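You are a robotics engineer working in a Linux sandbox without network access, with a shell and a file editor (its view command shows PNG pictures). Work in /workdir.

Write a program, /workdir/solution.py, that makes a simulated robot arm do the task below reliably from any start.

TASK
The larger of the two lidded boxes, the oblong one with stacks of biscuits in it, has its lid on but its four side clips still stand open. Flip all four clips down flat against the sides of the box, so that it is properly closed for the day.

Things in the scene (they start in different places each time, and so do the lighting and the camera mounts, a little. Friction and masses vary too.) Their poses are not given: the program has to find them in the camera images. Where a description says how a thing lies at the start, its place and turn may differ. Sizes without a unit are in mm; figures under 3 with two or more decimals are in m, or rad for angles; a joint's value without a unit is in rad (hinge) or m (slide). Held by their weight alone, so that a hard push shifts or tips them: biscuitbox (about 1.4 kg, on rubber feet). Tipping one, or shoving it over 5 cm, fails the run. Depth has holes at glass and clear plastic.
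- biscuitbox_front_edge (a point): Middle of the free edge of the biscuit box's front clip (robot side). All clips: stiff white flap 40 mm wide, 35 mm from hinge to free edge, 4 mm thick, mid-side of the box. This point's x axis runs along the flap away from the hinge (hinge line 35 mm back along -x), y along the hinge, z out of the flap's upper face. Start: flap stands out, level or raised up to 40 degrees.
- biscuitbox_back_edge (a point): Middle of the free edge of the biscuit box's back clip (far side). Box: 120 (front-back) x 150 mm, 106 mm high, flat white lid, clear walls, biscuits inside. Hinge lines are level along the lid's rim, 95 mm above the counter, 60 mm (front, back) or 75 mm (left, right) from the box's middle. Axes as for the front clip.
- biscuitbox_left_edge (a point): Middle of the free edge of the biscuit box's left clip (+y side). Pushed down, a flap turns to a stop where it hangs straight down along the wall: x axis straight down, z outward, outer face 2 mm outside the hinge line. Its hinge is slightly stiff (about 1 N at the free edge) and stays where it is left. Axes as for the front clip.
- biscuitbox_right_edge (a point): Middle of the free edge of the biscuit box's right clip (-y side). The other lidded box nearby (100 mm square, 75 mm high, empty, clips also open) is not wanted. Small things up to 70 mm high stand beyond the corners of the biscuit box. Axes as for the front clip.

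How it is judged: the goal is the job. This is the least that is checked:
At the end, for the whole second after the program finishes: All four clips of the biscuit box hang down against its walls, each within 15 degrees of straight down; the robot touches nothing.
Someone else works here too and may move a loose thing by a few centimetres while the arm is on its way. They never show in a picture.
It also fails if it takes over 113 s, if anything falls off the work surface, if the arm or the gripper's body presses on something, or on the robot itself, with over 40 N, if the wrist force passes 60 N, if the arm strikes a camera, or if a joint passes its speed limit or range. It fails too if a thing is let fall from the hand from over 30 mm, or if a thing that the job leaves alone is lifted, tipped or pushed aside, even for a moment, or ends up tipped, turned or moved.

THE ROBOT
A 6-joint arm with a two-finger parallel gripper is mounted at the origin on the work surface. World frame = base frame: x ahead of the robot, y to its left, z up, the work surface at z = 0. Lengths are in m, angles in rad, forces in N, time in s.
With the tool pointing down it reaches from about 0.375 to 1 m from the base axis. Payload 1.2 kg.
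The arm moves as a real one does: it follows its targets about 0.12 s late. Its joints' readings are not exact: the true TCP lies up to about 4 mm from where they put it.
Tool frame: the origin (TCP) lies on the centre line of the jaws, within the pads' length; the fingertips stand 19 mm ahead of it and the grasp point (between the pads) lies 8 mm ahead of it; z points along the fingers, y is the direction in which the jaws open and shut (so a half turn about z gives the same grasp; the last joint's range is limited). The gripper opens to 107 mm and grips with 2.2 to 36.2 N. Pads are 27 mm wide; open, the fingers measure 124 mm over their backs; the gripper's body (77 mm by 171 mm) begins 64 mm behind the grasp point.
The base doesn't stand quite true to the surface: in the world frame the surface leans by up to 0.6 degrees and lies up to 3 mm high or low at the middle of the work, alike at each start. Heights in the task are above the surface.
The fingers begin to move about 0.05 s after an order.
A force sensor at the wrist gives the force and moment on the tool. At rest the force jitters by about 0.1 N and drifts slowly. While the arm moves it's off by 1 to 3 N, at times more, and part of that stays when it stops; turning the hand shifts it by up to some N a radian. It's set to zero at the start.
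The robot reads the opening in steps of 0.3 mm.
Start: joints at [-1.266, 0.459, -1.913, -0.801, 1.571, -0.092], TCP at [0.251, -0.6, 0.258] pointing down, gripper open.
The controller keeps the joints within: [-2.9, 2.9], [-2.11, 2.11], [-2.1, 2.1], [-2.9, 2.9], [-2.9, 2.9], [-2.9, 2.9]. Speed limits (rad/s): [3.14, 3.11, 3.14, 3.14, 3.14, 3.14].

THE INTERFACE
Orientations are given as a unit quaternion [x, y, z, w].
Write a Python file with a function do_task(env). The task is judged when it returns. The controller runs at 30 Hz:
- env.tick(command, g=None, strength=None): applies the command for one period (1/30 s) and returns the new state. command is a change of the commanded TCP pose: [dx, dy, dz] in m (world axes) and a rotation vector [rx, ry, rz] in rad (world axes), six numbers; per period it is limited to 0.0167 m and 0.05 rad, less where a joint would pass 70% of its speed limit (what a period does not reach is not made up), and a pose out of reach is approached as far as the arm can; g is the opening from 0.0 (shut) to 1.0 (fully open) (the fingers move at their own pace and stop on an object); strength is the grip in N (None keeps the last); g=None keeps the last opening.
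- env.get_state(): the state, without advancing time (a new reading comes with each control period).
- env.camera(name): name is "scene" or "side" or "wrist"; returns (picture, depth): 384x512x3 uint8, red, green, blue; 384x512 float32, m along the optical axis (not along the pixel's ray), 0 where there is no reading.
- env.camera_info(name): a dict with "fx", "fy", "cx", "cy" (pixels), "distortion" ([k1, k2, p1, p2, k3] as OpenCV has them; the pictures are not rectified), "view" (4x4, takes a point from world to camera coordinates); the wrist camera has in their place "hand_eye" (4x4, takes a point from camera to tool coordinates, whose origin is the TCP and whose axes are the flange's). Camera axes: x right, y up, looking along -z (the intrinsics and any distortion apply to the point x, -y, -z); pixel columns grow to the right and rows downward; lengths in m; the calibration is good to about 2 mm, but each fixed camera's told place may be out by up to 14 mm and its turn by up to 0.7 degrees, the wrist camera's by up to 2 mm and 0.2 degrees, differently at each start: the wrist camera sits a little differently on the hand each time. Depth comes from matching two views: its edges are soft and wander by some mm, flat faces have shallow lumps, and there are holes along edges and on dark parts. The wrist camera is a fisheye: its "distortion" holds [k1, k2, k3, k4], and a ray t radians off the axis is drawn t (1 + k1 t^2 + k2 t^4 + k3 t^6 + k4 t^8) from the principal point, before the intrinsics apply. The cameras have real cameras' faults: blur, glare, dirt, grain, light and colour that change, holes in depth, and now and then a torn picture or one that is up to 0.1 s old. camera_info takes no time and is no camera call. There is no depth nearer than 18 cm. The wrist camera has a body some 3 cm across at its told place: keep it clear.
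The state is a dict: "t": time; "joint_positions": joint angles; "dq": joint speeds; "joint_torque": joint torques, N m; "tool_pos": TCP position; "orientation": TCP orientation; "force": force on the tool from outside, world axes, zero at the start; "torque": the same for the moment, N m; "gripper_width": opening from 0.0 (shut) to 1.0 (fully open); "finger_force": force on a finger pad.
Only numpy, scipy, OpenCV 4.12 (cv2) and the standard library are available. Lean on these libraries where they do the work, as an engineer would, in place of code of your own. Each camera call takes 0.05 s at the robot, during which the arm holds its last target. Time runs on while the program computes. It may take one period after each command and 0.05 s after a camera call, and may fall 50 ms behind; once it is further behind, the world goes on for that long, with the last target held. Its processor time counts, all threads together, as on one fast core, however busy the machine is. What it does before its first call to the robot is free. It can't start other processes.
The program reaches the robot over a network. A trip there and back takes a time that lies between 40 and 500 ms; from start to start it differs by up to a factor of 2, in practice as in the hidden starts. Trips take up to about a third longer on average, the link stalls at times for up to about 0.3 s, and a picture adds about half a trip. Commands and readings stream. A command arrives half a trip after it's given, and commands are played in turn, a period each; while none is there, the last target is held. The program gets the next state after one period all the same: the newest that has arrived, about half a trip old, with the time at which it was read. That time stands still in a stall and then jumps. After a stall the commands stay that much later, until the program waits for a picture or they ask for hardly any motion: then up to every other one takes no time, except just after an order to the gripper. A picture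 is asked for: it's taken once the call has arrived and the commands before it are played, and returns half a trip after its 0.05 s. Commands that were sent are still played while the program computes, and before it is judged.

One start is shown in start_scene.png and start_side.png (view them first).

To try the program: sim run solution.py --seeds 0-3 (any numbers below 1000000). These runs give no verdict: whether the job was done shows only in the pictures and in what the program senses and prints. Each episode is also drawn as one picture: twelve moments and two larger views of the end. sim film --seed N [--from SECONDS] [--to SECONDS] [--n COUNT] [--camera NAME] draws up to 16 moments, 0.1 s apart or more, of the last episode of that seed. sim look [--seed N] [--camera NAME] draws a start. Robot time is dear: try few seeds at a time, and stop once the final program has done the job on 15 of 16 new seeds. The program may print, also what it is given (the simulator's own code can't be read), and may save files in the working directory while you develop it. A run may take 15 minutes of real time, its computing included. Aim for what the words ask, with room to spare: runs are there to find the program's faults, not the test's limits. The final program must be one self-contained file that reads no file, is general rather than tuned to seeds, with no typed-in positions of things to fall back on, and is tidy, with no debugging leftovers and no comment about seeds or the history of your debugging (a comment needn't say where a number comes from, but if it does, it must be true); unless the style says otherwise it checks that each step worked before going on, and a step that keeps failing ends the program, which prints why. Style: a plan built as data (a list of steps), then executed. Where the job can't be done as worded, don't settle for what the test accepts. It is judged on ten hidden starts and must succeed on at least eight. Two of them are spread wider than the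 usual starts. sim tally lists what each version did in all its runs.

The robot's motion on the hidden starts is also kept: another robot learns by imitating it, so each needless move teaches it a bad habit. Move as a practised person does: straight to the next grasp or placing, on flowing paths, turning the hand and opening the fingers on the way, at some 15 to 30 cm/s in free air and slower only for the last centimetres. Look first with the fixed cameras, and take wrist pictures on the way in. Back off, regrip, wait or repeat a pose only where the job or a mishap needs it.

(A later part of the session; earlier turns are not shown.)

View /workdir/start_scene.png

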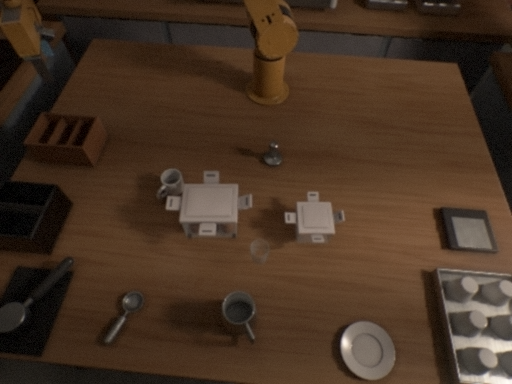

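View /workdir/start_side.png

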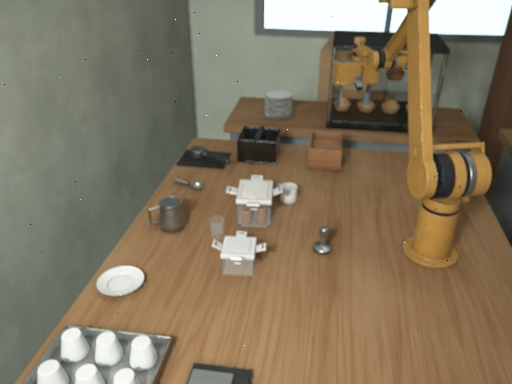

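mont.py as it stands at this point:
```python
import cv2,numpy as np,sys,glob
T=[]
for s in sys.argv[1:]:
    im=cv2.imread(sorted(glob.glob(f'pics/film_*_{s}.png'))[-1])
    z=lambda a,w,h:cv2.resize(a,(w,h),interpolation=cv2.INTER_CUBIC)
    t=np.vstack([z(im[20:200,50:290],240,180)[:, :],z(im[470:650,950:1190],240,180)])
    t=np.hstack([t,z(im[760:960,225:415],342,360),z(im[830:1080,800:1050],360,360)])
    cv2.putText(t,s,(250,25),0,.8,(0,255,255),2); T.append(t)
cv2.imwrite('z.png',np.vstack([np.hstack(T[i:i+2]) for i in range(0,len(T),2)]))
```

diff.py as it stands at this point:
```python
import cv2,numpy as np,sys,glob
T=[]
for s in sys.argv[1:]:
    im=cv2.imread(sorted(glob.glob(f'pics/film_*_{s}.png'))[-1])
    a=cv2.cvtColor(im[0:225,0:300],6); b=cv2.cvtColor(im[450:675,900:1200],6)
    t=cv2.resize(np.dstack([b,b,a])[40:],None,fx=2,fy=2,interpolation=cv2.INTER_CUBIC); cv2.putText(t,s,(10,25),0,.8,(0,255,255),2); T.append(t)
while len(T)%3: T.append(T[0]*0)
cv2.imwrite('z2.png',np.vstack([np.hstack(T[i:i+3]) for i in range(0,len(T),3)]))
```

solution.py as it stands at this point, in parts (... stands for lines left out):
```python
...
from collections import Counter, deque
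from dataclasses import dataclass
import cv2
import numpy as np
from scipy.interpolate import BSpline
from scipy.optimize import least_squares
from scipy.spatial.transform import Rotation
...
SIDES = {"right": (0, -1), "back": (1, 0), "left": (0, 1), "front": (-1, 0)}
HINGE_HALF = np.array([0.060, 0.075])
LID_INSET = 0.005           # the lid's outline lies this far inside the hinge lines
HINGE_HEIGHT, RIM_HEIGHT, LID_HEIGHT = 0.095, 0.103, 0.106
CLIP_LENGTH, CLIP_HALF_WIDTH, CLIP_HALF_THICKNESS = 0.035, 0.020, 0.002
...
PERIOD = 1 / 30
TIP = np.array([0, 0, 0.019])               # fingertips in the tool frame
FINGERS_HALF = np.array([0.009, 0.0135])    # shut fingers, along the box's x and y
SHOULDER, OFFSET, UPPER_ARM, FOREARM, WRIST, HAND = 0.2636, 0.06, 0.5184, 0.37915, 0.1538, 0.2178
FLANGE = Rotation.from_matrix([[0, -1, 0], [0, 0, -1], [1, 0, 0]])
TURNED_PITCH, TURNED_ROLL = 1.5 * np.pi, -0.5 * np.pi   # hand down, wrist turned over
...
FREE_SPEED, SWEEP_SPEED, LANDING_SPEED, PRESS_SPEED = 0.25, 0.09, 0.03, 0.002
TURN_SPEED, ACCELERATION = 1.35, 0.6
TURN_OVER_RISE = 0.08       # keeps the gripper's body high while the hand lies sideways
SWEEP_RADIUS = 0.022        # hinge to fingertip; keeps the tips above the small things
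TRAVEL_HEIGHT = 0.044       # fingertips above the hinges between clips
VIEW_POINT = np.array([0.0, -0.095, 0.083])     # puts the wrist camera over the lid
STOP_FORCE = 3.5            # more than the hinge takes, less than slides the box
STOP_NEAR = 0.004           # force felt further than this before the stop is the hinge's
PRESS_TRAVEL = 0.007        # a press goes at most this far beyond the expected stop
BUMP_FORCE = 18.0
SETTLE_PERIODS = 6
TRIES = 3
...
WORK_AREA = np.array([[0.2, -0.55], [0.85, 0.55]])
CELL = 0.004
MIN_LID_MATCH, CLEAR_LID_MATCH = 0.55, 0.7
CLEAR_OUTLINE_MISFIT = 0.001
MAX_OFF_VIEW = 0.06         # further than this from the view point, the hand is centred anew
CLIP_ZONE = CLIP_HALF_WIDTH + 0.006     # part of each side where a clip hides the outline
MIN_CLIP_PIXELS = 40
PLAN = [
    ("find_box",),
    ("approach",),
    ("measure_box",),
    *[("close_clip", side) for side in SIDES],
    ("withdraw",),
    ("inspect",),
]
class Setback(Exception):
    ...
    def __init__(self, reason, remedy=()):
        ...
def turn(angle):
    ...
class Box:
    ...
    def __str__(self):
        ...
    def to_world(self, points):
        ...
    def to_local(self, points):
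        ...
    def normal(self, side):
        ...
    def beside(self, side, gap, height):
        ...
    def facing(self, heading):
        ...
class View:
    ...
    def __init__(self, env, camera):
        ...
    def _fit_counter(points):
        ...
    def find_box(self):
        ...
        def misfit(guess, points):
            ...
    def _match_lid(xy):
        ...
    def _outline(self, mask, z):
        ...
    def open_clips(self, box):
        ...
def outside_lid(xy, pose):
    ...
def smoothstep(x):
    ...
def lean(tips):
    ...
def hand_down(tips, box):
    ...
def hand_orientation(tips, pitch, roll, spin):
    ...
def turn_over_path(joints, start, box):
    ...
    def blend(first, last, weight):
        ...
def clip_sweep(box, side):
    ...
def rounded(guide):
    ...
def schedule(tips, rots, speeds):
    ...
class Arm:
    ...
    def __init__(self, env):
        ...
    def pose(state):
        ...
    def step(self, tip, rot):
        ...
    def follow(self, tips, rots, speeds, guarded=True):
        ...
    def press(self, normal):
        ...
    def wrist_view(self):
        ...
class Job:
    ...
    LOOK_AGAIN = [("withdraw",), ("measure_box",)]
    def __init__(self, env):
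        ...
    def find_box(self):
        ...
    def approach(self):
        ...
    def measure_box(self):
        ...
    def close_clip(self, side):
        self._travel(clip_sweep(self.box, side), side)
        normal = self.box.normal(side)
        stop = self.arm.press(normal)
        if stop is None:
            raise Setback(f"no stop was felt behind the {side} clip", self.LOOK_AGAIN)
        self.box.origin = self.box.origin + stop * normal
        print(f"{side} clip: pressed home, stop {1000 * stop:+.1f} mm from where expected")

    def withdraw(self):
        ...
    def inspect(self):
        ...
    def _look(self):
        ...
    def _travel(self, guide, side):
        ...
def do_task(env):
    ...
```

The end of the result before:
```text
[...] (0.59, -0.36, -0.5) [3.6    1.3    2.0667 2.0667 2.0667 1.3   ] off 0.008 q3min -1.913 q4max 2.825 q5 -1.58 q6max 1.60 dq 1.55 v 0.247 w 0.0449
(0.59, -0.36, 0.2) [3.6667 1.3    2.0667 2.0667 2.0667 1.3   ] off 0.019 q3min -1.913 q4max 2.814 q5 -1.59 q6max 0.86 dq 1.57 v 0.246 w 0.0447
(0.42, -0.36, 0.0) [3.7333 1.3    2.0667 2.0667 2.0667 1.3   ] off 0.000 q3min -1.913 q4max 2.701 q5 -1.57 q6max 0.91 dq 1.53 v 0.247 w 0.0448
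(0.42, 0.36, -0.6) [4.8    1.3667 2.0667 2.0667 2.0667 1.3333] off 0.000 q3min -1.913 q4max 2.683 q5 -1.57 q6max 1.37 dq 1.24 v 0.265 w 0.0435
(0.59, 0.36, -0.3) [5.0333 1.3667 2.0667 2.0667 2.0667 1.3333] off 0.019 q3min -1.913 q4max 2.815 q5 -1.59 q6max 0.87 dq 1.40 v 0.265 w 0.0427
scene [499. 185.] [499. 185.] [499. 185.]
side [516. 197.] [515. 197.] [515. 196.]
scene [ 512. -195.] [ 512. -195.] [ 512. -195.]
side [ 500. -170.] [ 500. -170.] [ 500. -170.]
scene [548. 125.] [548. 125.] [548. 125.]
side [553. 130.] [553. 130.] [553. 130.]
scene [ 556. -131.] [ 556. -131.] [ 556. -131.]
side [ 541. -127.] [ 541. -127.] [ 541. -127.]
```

```bash
cd /workdir; sim run solution.py --seeds 200-207 | grep -v drawn | sed 's/pressed home, //; s/ from where expected//; s/(forces.*limit)//'
```

```text
seed 200: ran (20.89 s, 0.23 s of it while the program computed)
  peaks : {'wrist_N': 10.22, 'joint_speed': 0.46}
  printed:
    scene camera: box at (557, 95) mm, turned -3 degrees
    wrist camera: box at (550, 99) mm, turned -2 degrees
    right clip: stop +1.4 mm
    back clip: stop +0.5 mm
    left clip: stop -0.7 mm
    front clip: stop +2.0 mm
    wrist camera: box at (553, 97) mm, turned -2 degrees
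    All four clips are closed.
seed 201: ran (19.36 s, 0.23 s of it while the program computed)
  peaks : {'wrist_N': 9.07, 'joint_speed': 0.46}
  printed:
    scene camera: box at (584, 78) mm, turned -17 degrees
    wrist camera: box at (576, 72) mm, turned -17 degrees
    right clip: stop +2.0 mm
    back clip: stop +0.5 mm
    left clip: stop +0.4 mm
    front clip: stop +1.0 mm
    wrist camera: box at (577, 72) mm, turned -17 degrees
    All four clips are closed.
seed 202: ran (19.12 s, 0.23 s of it while the program computed)
  peaks : {'wrist_N': 6.65, 'joint_speed': 0.45}
  printed:
    scene camera: box at (555, 204) mm, turned -2 degrees
    wrist camera: box at (548, 209) mm, turned -2 degrees
    right clip: stop -0.7 mm
    back clip: stop +0.9 mm
    left clip: stop +0.6 mm
    front clip: stop +1.5 mm
    wrist camera: box at (550, 209) mm, turned -1 degrees
    All four clips are closed.
seed 203: ran (19.19 s, 0.21 s of it while the program computed)
  peaks : {'wrist_N': 7.07, 'joint_speed': 0.47}
  printed:
    scene camera: box at (626, 55) mm, turned -34 degrees
    wrist camera: box at (605, 62) mm, turned -35 degrees
    right clip: stop +1.2 mm
    back clip: stop +0.9 mm
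    left clip: stop +1.4 mm
    front clip: stop +1.1 mm
    wrist camera: box at (607, 59) mm, turned -34 degrees
    All four clips are closed.
seed 204: ran (19.44 s, 0.18 s of it while the program computed)
  peaks : {'wrist_N': 9.22, 'joint_speed': 0.41}
  printed:
    scene camera: box at (508, 311) mm, turned 8 degrees
    wrist camera: box at (496, 315) mm, turned 8 degrees
    right clip: stop +1.5 mm
    back clip: stop +1.2 mm
    left clip: stop -0.1 mm
    front clip: stop +0.9 mm
    wrist camera: box at (497, 314) mm, turned 9 degrees
    All four clips are closed.
seed 205: ran (19.16 s, 0.23 s of it while the program computed)
  peaks : {'wrist_N': 11.93, 'joint_speed': 0.46}
  printed:
    scene camera: box at (524, 161) mm, turned 10 degrees
    wrist camera: box at (518, 169) mm, turned 9 degrees
    right clip: stop +1.9 mm
    back clip: stop +0.7 mm
    left clip: stop +0.1 mm
    front clip: stop +1.9 mm
    wrist camera: box at (520, 170) mm, turned 9 degrees
    All four clips are closed.
seed 206: ran (18.69 s, 0.22 s of it while the program computed)
  peaks : {'wrist_N': 10.81, 'joint_speed': 0.44}
  printed:
    scene camera: box at (463, 193) mm, turned -3 degrees
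    wrist camera: box at (461, 191) mm, turned -3 degrees
    right clip: stop +1.9 mm
    back clip: stop +0.8 mm
    left clip: stop -0.4 mm
    front clip: stop +0.8 mm
    wrist camera: box at (461, 191) mm, turned -3 degrees
    All four clips are closed.
seed 207: ran (19.66 s, 0.22 s of it while the program computed)
  peaks : {'wrist_N': 12.79, 'joint_speed': 0.42}
  printed:
    scene camera: box at (485, 288) mm, turned 28 degrees
    wrist camera: box at (477, 296) mm, turned 28 degrees
    right clip: stop +2.4 mm
    back clip: stop +0.8 mm
    left clip: stop -0.1 mm
    front clip: stop +1.8 mm
    wrist camera: box at (479, 297) mm, turned 28 degrees
    All four clips are closed.
8 run
```

```bash
cd /workdir; sim run solution.py --seeds 208-215 | grep -v drawn | sed 's/pressed home, //; s/ from where expected//; s/(forces.*limit)//'; python3 mont.py 200 201 202 203 204 205 206 207; cp z.png za.png; python3 mont.py 208 209 210 211 212 213 214 215; python3 diff.py $(seq 200 215); python3 -c "
import cv2; cv2.imwrite('z2.png',cv2.resize(cv2.imread('z2.png'),None,fx=.85,fy=.85,interpolation=cv2.INTER_AREA))"
```

View /workdir/za.png

View /workdir/z.png

View /workdir/z2.png

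```text
seed 208: ran (21.52 s, 0.2 s of it while the program computed)
  peaks : {'wrist_N': 10.56, 'joint_speed': 0.41}
  printed:
    scene camera: box at (508, 301) mm, turned 5 degrees
    wrist camera: box at (490, 301) mm, turned 5 degrees
    right clip: stop +2.4 mm
    back clip: stop -1.0 mm
    left clip: stop +0.4 mm
    front clip: stop +0.9 mm
    wrist camera: box at (491, 301) mm, turned 5 degrees
    All four clips are closed.
seed 209: ran (20.64 s, 0.23 s of it while the program computed)
  peaks : {'wrist_N': 9.68, 'joint_speed': 0.47}
  printed:
    scene camera: box at (541, -227) mm, turned -34 degrees
    wrist camera: box at (540, -233) mm, turned -35 degrees
    right clip: stop +0.9 mm
    back clip: stop +0.2 mm
    left clip: stop -0.8 mm
    front clip: stop +1.7 mm
    wrist camera: box at (540, -236) mm, turned -34 degrees
    All four clips are closed.
seed 210: ran (19.82 s, 0.21 s of it while the program computed)
  peaks : {'wrist_N': 6.78, 'joint_speed': 0.47}
  printed:
    scene camera: box at (456, -277) mm, turned -17 degrees
    wrist camera: box at (453, -283) mm, turned -17 degrees
    right clip: stop +0.7 mm
    back clip: stop -1.4 mm
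    left clip: stop -1.7 mm
    front clip: stop +0.9 mm
    wrist camera: box at (453, -286) mm, turned -17 degrees
    All four clips are closed.
seed 211: ran (19.12 s, 0.23 s of it while the program computed)
  peaks : {'wrist_N': 12.75, 'joint_speed': 0.42}
  printed:
    scene camera: box at (523, 262) mm, turned 13 degrees
    wrist camera: box at (527, 268) mm, turned 12 degrees
    right clip: stop +2.8 mm
    back clip: stop +1.3 mm
    left clip: stop -0.5 mm
    front clip: stop +1.9 mm
    wrist camera: box at (529, 267) mm, turned 12 degrees
    All four clips are closed.
seed 212: ran (20.34 s, 0.22 s of it while the program computed)
  peaks : {'wrist_N': 7.32, 'joint_speed': 0.45}
  printed:
    scene camera: box at (487, -188) mm, turned -9 degrees
    wrist camera: box at (487, -196) mm, turned -9 degrees
    right clip: stop -1.3 mm
    back clip: stop +0.5 mm
    left clip: stop +0.5 mm
    front clip: stop +1.6 mm
    wrist camera: box at (489, -198) mm, turned -8 degrees
    All four clips are closed.
seed 213: ran (19.22 s, 0.24 s of it while the program computed)
  peaks : {'wrist_N': 7.16, 'joint_speed': 0.46}
  printed:
    scene camera: box at (612, -121) mm, turned -13 degrees
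    wrist camera: box at (606, -120) mm, turned -13 degrees
    right clip: stop +0.5 mm
    back clip: stop -0.6 mm
    left clip: stop -0.8 mm
    front clip: stop +1.6 mm
    wrist camera: box at (607, -122) mm, turned -13 degrees
    All four clips are closed.
seed 214: ran (19.81 s, 0.23 s of it while the program computed)
  peaks : {'wrist_N': 9.8, 'joint_speed': 0.43}
  printed:
    scene camera: box at (520, 84) mm, turned 31 degrees
    wrist camera: box at (509, 91) mm, turned 30 degrees
    right clip: stop +1.7 mm
    back clip: stop -1.7 mm
    left clip: stop -0.4 mm
    front clip: stop +0.9 mm
    wrist camera: box at (510, 91) mm, turned 31 degrees
    All four clips are closed.
seed 215: ran (20.14 s, 0.21 s of it while the program computed)
  peaks : {'wrist_N': 8.58, 'joint_speed': 0.45}
  printed:
    scene camera: box at (596, 212) mm, turned 8 degrees
    wrist camera: box at (582, 196) mm, turned 8 degrees
    right clip: stop +1.3 mm
    back clip: stop -0.3 mm
    left clip: stop -0.7 mm
    front clip: stop +1.9 mm
    wrist camera: box at (582, 194) mm, turned 8 degrees
    All four clips are closed.
8 run
```

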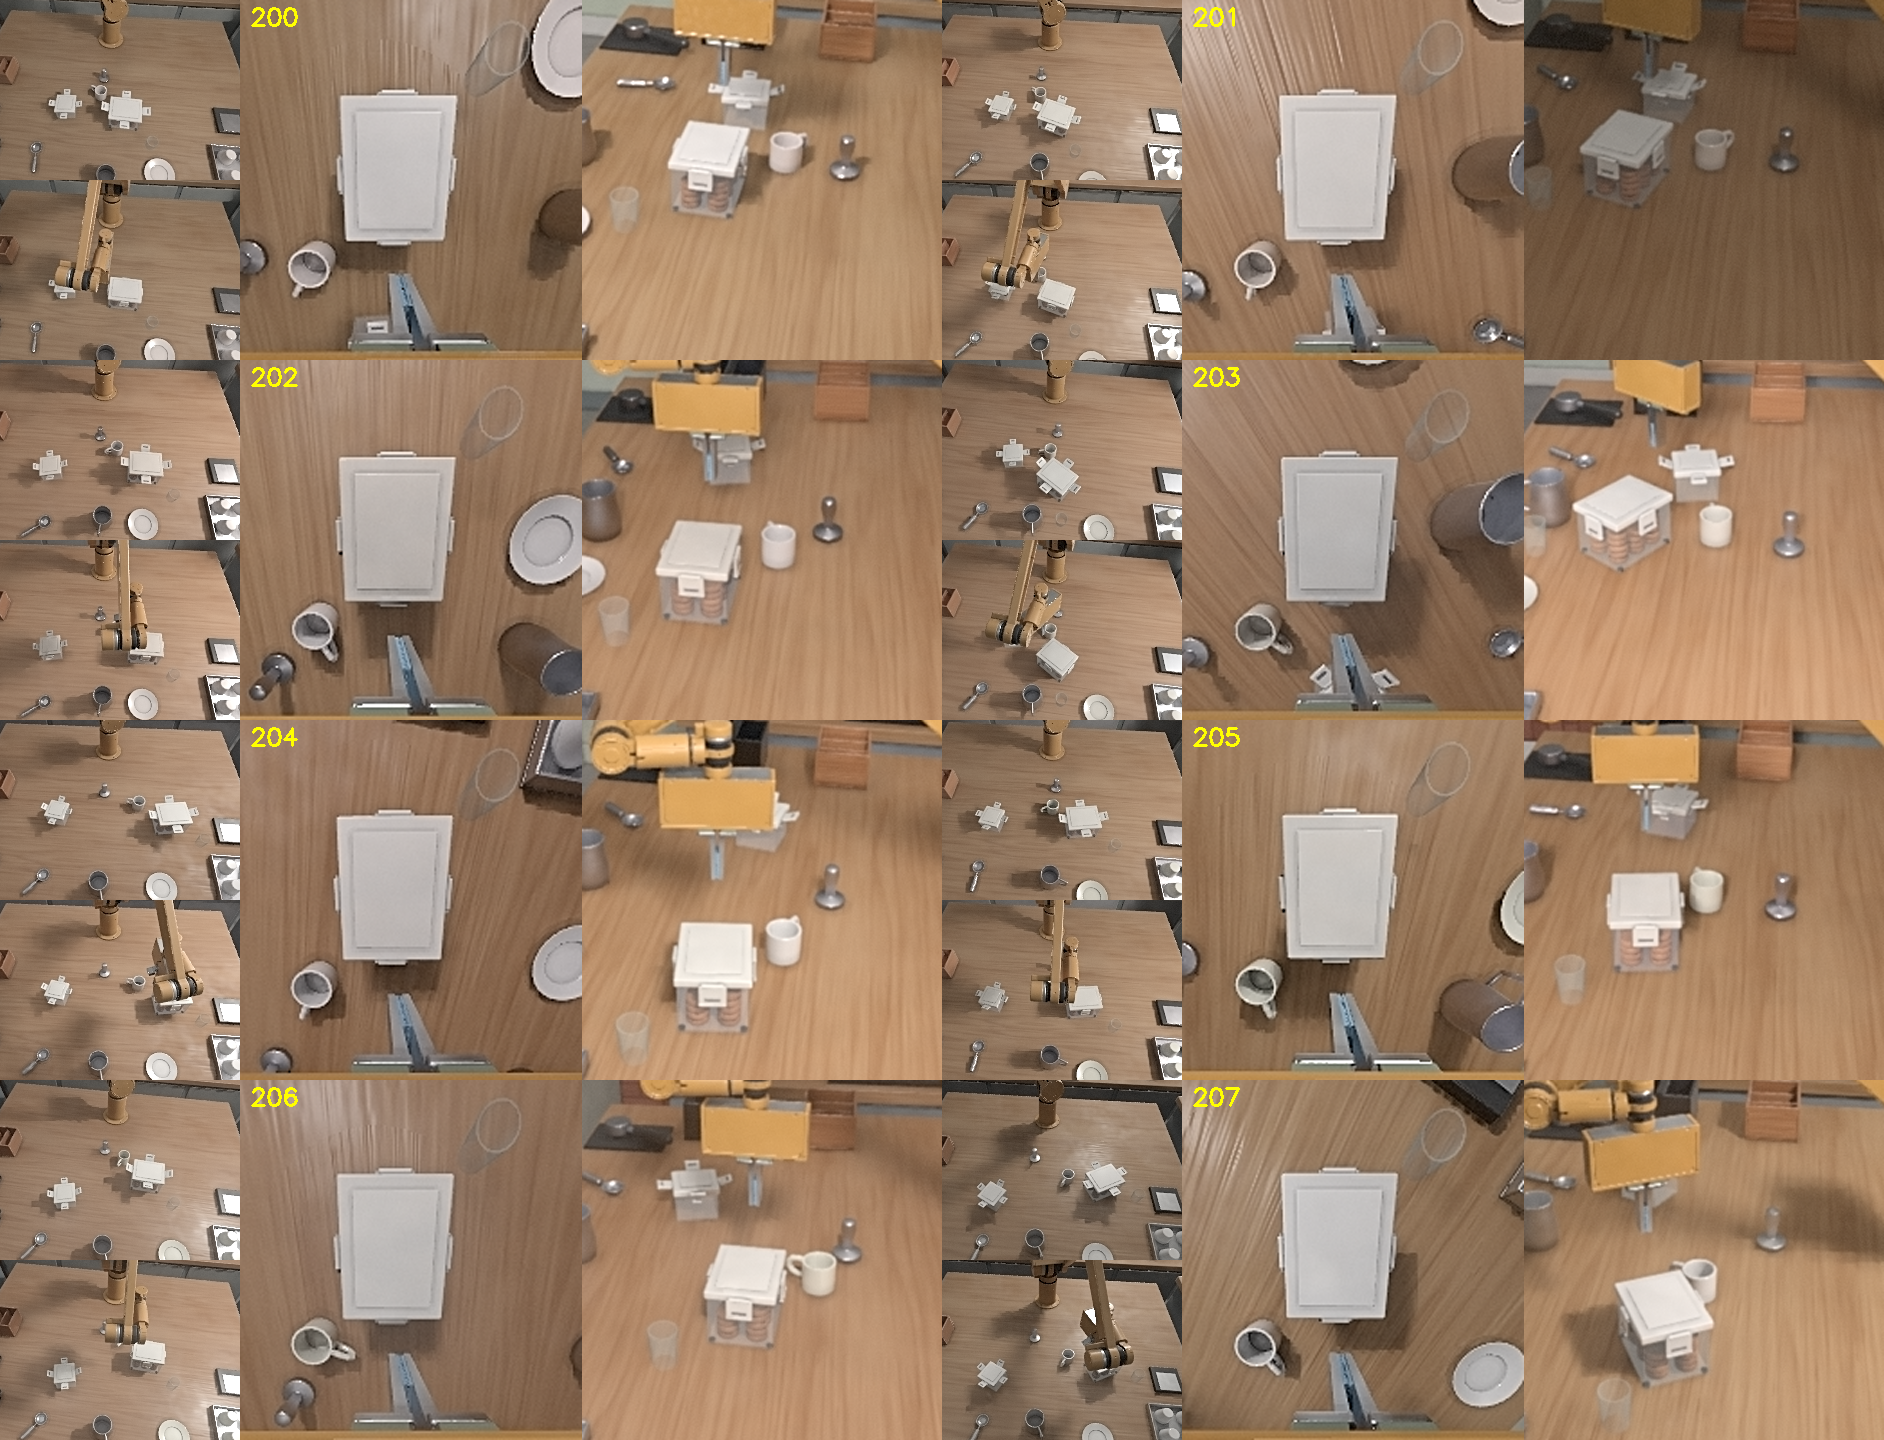

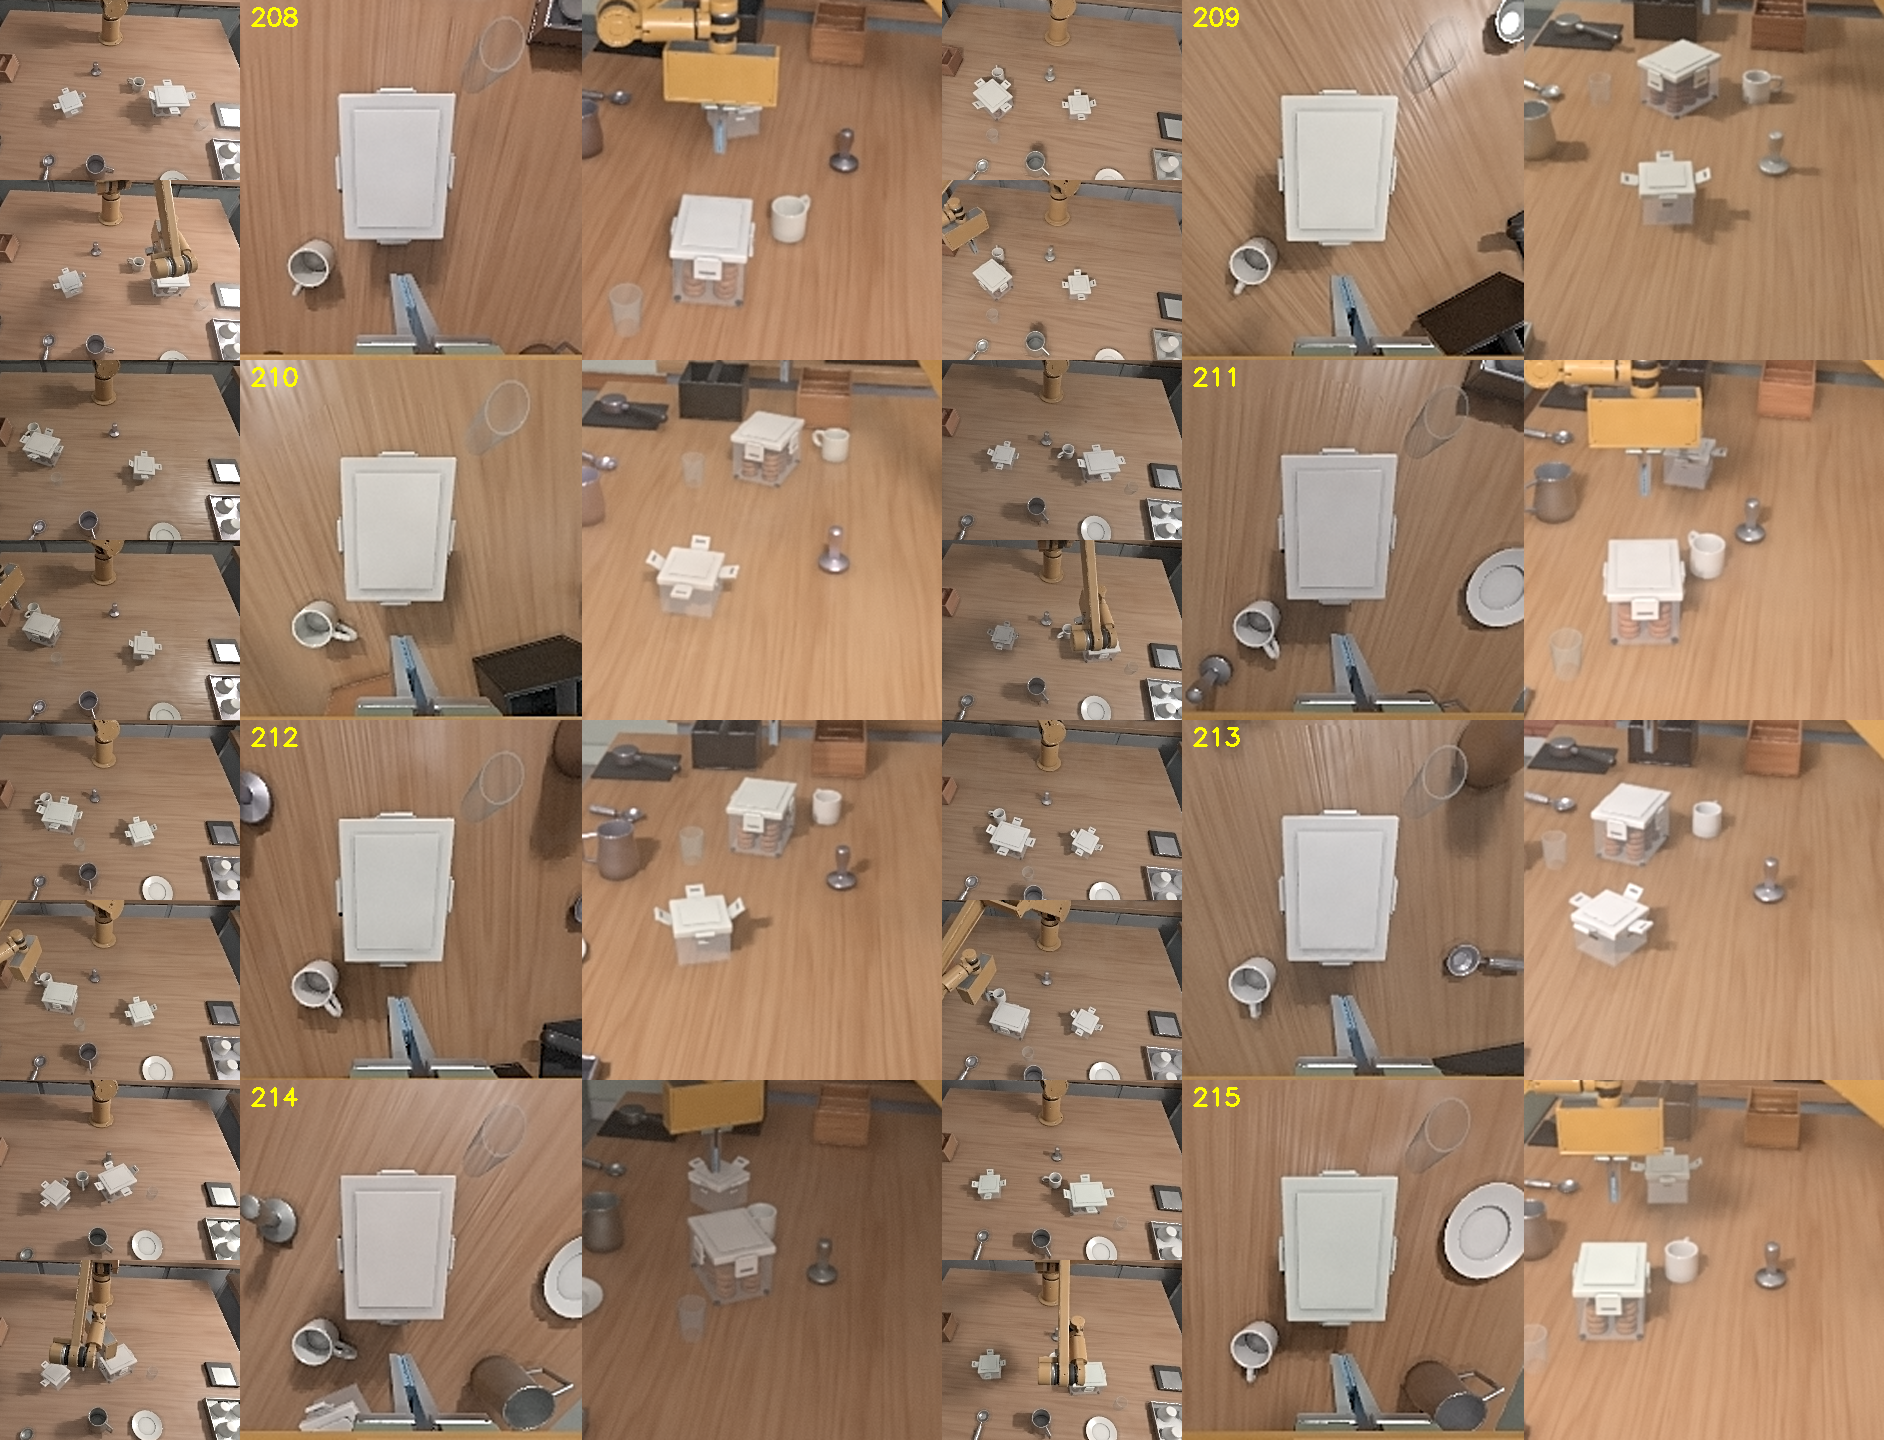

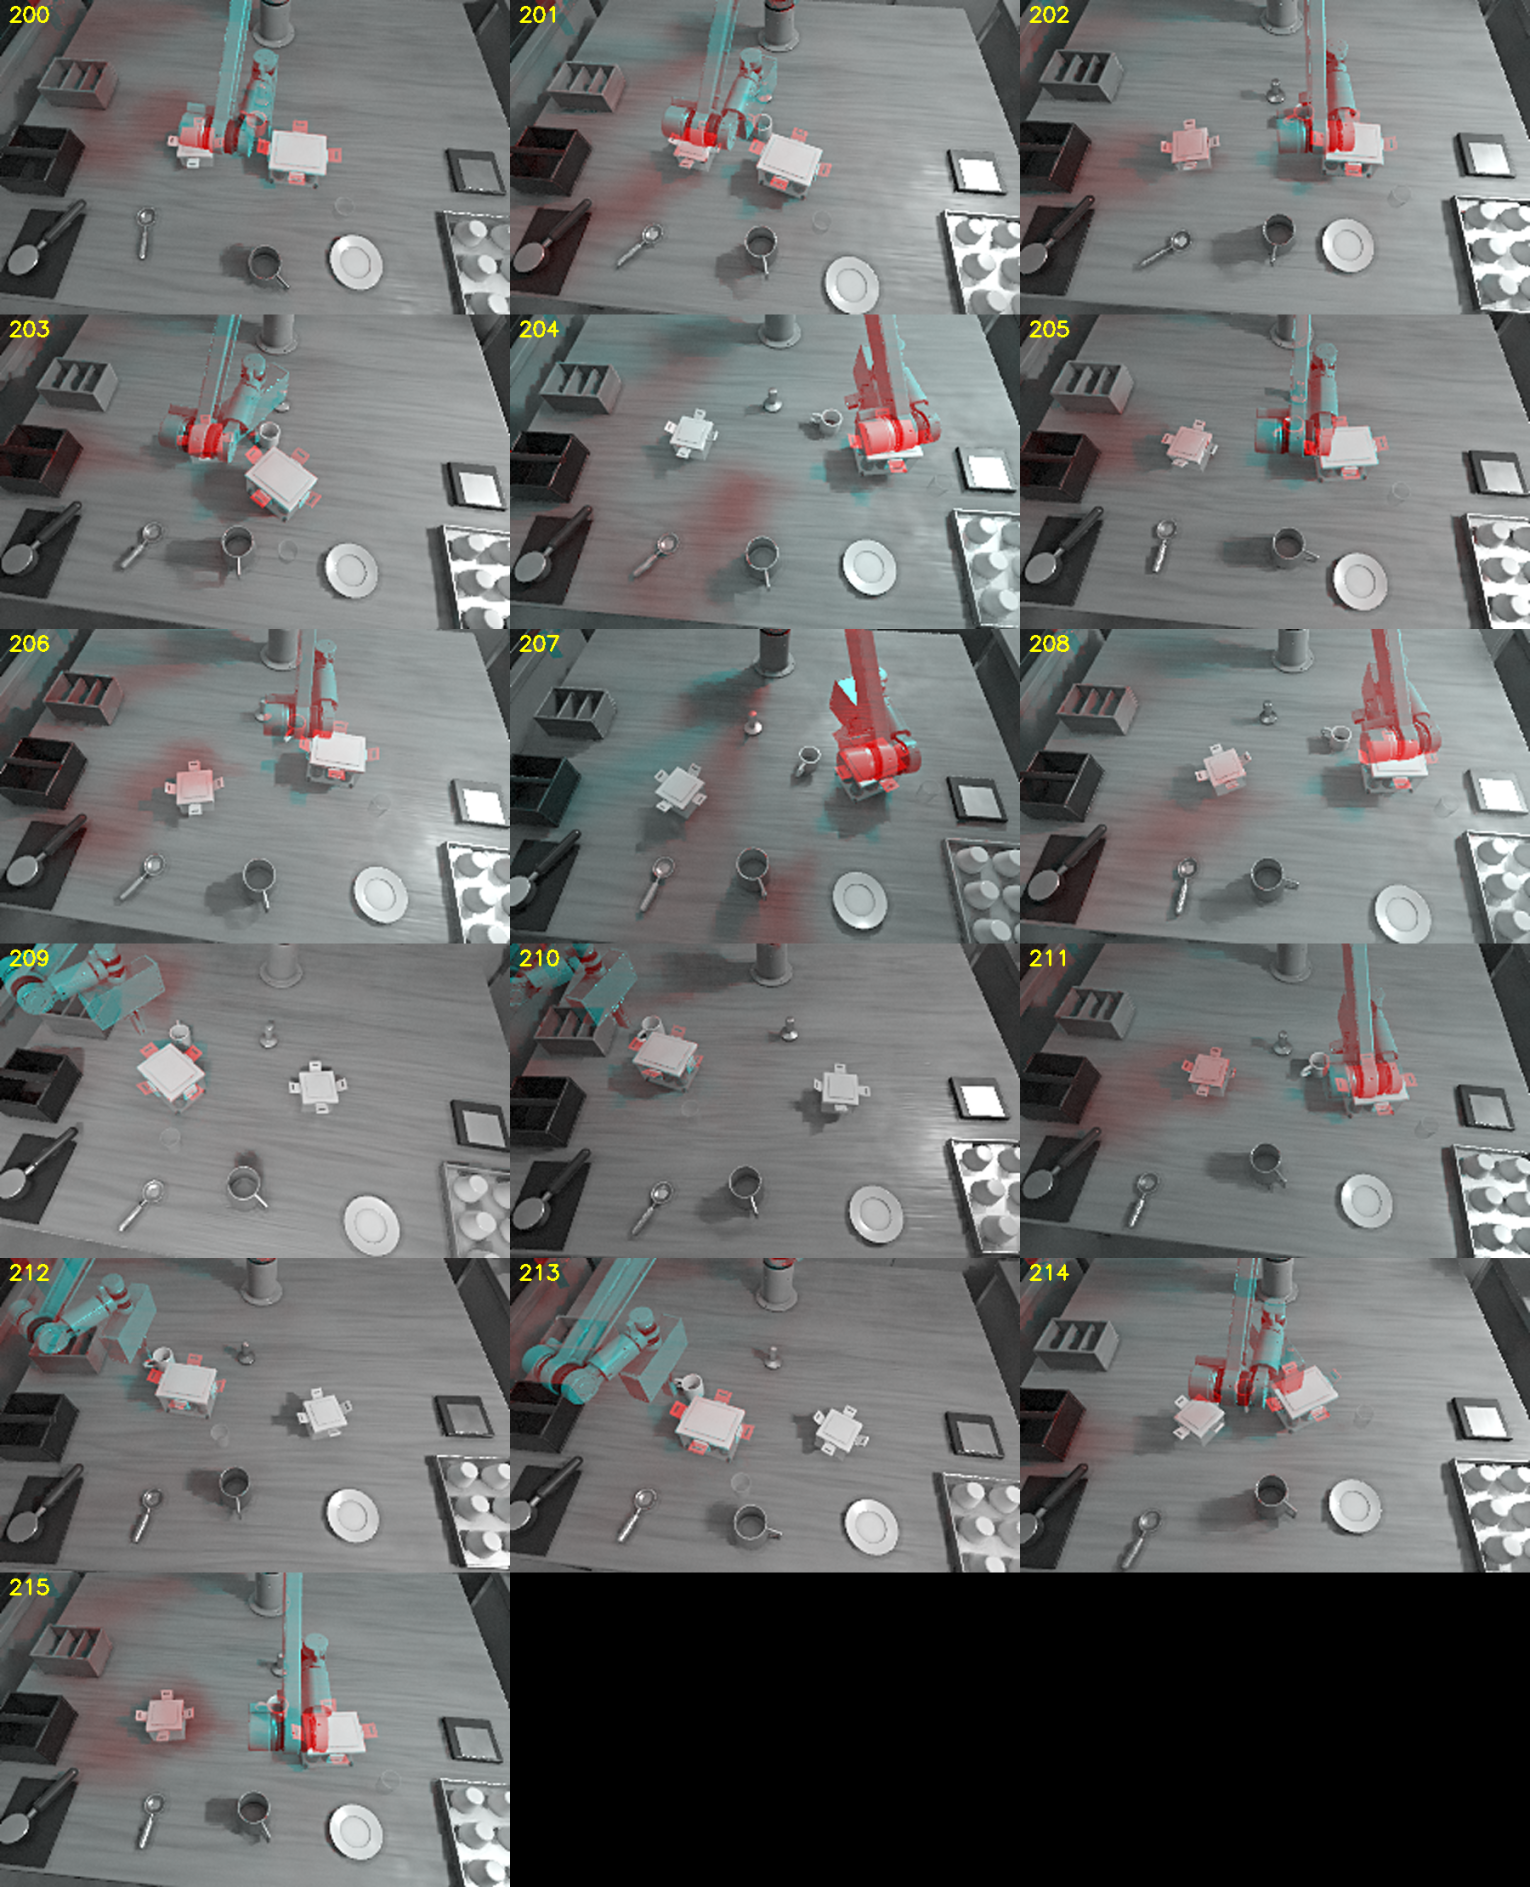

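```bash
cd /workdir; mkdir -p dev; mv probe*.py dev*.py tail*.py f[AB].py common.py percep.py kin.py t.py off.py viz0.py mont.py diff.py z*.png data dev/ ; sim tally; sed -n '1,66p;335,470p' solution.py; ls
```

```text
version 1, probe0.py: 4 runs, on seeds 1-4; peak wrist force 0 N, highest fall 0 mm, largest shift of a thing to be left alone 0 mm
version 2, probe1.py: 1 runs, on seeds 2; peak wrist force 1 N, highest fall 0 mm, largest shift of a thing to be left alone 0 mm
version 3, probe2.py: 1 runs, on seeds 2; peak wrist force 1 N, highest fall 0 mm, largest shift of a thing to be left alone 0 mm
version 4, probe3.py: 1 runs, on seeds 3; peak wrist force 7 N, highest fall 0 mm, largest shift of a thing to be left alone 0 mm
version 5, dev.py: 4 runs, on seeds 0-3; peak wrist force 10 N, highest fall 0 mm, largest shift of a thing to be left alone 0 mm
version 6, devA.py: 1 runs, on seeds 4; peak wrist force 9 N, highest fall 0 mm, largest shift of a thing to be left alone 0 mm
version 7, devB.py: 1 runs, on seeds 5; peak wrist force 12 N, highest fall 0 mm, largest shift of a thing to be left alone 0 mm
version 8, devA.py: 1 runs, on seeds 6; peak wrist force 13 N, highest fall 0 mm, largest shift of a thing to be left alone 0 mm
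version 9, solution.py: 8 runs, on seeds 100-107; peak wrist force 12 N, highest fall 0 mm, largest shift of a thing to be left alone 0 mm
version 10, solution.py as it stands: 16 runs, on seeds 200-215; peak wrist force 13 N, highest fall 0 mm, largest shift of a thing to be left alone 0 mm
"""Close the four side clips of the biscuit box.

A fixed camera finds the lid and the wrist camera measures it from above the first
clip. The shut fingers then go once round the box, sweeping each clip down about its
hinge and pressing until its stop is felt. A last wrist picture checks the result.

With the wrist as it starts, the elbow's range keeps a downward hand too far from the
base to get in front of the box, so the wrist turns over during the approach.

Units are m, rad, N and s. The arm is steered by the point between its fingertips.
"""
from collections import Counter, deque
from dataclasses import dataclass

import cv2
import numpy as np
from scipy.interpolate import BSpline
from scipy.optimize import least_squares
from scipy.spatial.transform import Rotation

# The box. Its frame has x pointing away from the robot and z = 0 at the hinge lines.
SIDES = {"right": (0, -1), "back": (1, 0), "left": (0, 1), "front": (-1, 0)}
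HINGE_HALF = np.array([0.060, 0.075])
LID_INSET = 0.005           # the lid's outline lies this far inside the hinge lines
HINGE_HEIGHT, RIM_HEIGHT, LID_HEIGHT = 0.095, 0.103, 0.106
CLIP_LENGTH, CLIP_HALF_WIDTH, CLIP_HALF_THICKNESS = 0.035, 0.020, 0.002

# The robot.
PERIOD = 1 / 30
TIP = np.array([0, 0, 0.019])               # fingertips in the tool frame
FINGERS_HALF = np.array([0.009, 0.0135])    # shut fingers, along the box's x and y
SHOULDER, OFFSET, UPPER_ARM, FOREARM, WRIST, HAND = 0.2636, 0.06, 0.5184, 0.37915, 0.1538, 0.2178
FLANGE = Rotation.from_matrix([[0, -1, 0], [0, 0, -1], [1, 0, 0]])
TURNED_PITCH, TURNED_ROLL = 1.5 * np.pi, -0.5 * np.pi   # hand down, wrist turned over

# Motion and touch.
FREE_SPEED, SWEEP_SPEED, LANDING_SPEED, PRESS_SPEED = 0.25, 0.09, 0.03, 0.002
TURN_SPEED, ACCELERATION = 1.35, 0.6
TURN_OVER_RISE = 0.08       # keeps the gripper's body high while the hand lies sideways
SWEEP_RADIUS = 0.022        # hinge to fingertip; keeps the tips above the small things
TRAVEL_HEIGHT = 0.044       # fingertips above the hinges between clips
VIEW_POINT = np.array([0.0, -0.095, 0.083])     # puts the wrist camera over the lid
STOP_FORCE = 3.5            # more than the hinge takes, less than slides the box
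STOP_NEAR = 0.004           # force felt further than this before the stop is the hinge's
PRESS_TRAVEL = 0.007        # a press goes at most this far beyond the expected stop
BUMP_FORCE = 18.0
SETTLE_PERIODS = 6
TRIES = 3

# Vision.
WORK_AREA = np.array([[0.2, -0.55], [0.85, 0.55]])
CELL = 0.004
MIN_LID_MATCH, CLEAR_LID_MATCH = 0.55, 0.7
CLEAR_OUTLINE_MISFIT = 0.001
MAX_OFF_VIEW = 0.06         # further than this from the view point, the hand is centred anew
CLIP_ZONE = CLIP_HALF_WIDTH + 0.006     # part of each side where a clip hides the outline
MIN_CLIP_PIXELS = 40

PLAN = [
    ("find_box",),
    ("approach",),
    ("measure_box",),
    *[("close_clip", side) for side in SIDES],
    ("withdraw",),
    ("inspect",),
]
        self.tip, self.rot = tip, rot
        return self.env.tick(command, 0.0)

    def follow(self, tips, rots, speeds, guarded=True):
        """Run along a path; False if it was broken off because the hand met something."""
        for tip, rot in schedule(tips, rots, speeds):
            force = self.step(tip, rot)["force"] - self.rest_force
            if guarded and np.linalg.norm(force) > BUMP_FORCE:
                return False
        return True

    def press(self, normal):
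        """Creep against `normal` until a firm stop is felt.

        Returns where the stop lies along `normal` from the press's start, or None.
        """
        start, firm_readings = self.tip, set()
        while (start - self.tip) @ normal < PRESS_TRAVEL:
            state = self.step(self.tip - normal * PRESS_SPEED * PERIOD, self.rot)
            place = (self.pose(state)[0] - start) @ normal
            if place < STOP_NEAR and (state["force"] - self.rest_force) @ normal > STOP_FORCE:
                firm_readings.add(state["t"])
            else:
                firm_readings.clear()
            if len(firm_readings) >= 2:
                return place
        return None

    def wrist_view(self):
        """Take a wrist picture at rest, and renew the force zero and the remembered pose."""
        for _ in range(SETTLE_PERIODS):
            self.step(self.tip, self.rot)
        view = View(self.env, "wrist")
        state = self.env.get_state()
        self.rest_force = np.array(state["force"])
        tip, rot = self.pose(state)
        if np.linalg.norm(tip - self.tip) > 0.003 or (rot * self.rot.inv()).magnitude() > 0.02:
            self.tip, self.rot = tip, rot
        return view


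# ---------------------------------------------------------------------------- the steps

class Job:
    """The steps named in PLAN. Each raises Setback if it did not work."""

    LOOK_AGAIN = [("withdraw",), ("measure_box",)]

    def __init__(self, env):
        self.env = env
        self.arm = Arm(env)
        self.cameras = deque(["scene", "side"])
        self.box = None
        self.at_side = None     # the side beside which the fingers are lowered, if any

    def find_box(self):
        camera = self.cameras[0]
        self.cameras.rotate()
        box, _ = View(self.env, camera).find_box()
        self.box = box.facing(np.arctan2(box.origin[1], box.origin[0]))
        print(f"{camera} camera: {self.box}")

    def approach(self):
        state = self.env.get_state()
        self.arm.tip, self.arm.rot = self.arm.pose(state)
        tips, rots = turn_over_path(state["joint_positions"], self.arm.tip, self.box)
        if not self.arm.follow(tips, rots, FREE_SPEED):
            raise Setback("the hand met something on the way to the box")

    def measure_box(self):
        self._look()
        if self.env.get_state()["joint_positions"][4] > 0:
            raise Setback("the wrist has not turned over", [("approach",)])

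    def close_clip(self, side):
        self._travel(clip_sweep(self.box, side), side)
        normal = self.box.normal(side)
        stop = self.arm.press(normal)
        if stop is None:
            raise Setback(f"no stop was felt behind the {side} clip", self.LOOK_AGAIN)
        self.box.origin = self.box.origin + stop * normal
        print(f"{side} clip: pressed home, stop {1000 * stop:+.1f} mm from where expected")

    def withdraw(self):
        self._travel([np.append(VIEW_POINT, FREE_SPEED)], None)

    def inspect(self):
        still_open = self._look().open_clips(self.box)
        if still_open:
            remedy = [("close_clip", side) for side in still_open] + [("withdraw",)]
            raise Setback(f"clips still stand out: {', '.join(still_open)}", remedy)

    def _look(self):
        """Renew the box's pose from a wrist picture, and return that picture."""
        view = self.arm.wrist_view()
        box, clear = view.find_box()
        self.box = box.facing(self.box.yaw)
        print(f"wrist camera: {self.box}")
        if not clear or np.linalg.norm(self.box.to_local(self.arm.tip) - VIEW_POINT) > MAX_OFF_VIEW:
            raise Setback("the lid is not in clear view", [("withdraw",)])
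        return view

    def _travel(self, guide, side):
        """One flowing move: out and up from the last clip, if any, then along `guide`."""
        here = self.box.to_local(self.arm.tip)
        lead = [here]
        if self.at_side:
            x, y = here[:2] + 0.008 * np.array(SIDES[self.at_side])
            lead += [(x, y, here[2] + 0.003), (x, y, max(here[2], 0.012)), (x, y, TRAVEL_HEIGHT)]
        curve = rounded([np.append(point, FREE_SPEED) for point in lead] + guide)
        tips = self.box.to_world(curve[:, :3])
        rots = hand_down(tips, self.box)
        # Whatever turn the hand still needs is made high up, on the first third of the way.
        offset = (self.arm.rot * rots[0].inv()).as_rotvec()
        fade = 1 - smoothstep(np.linspace(0, 3, len(tips)))
        rots = Rotation.from_rotvec(fade[:, None] * offset) * rots
        self.at_side = side
        if not self.arm.follow(tips, rots, curve[:, 3], guarded=side is not None):
            raise Setback("the hand met something hard", self.LOOK_AGAIN)


def do_task(env):
    job = Job(env)
    steps, failures = deque(PLAN), Counter()
    while steps:
        step = steps.popleft()
        try:
            getattr(job, step[0])(*step[1:])
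        except Setback as setback:
            failures[step] += 1
            if failures[step] >= TRIES:
                print(f"Giving up: '{' '.join(step)}' failed {TRIES} times: {setback}")
                if job.at_side:
                    job.withdraw()
                return
            print(f"'{' '.join(step)}' failed and will be tried again: {setback}")
dev
pics
solution.py
start_scene.png
start_side.png
```

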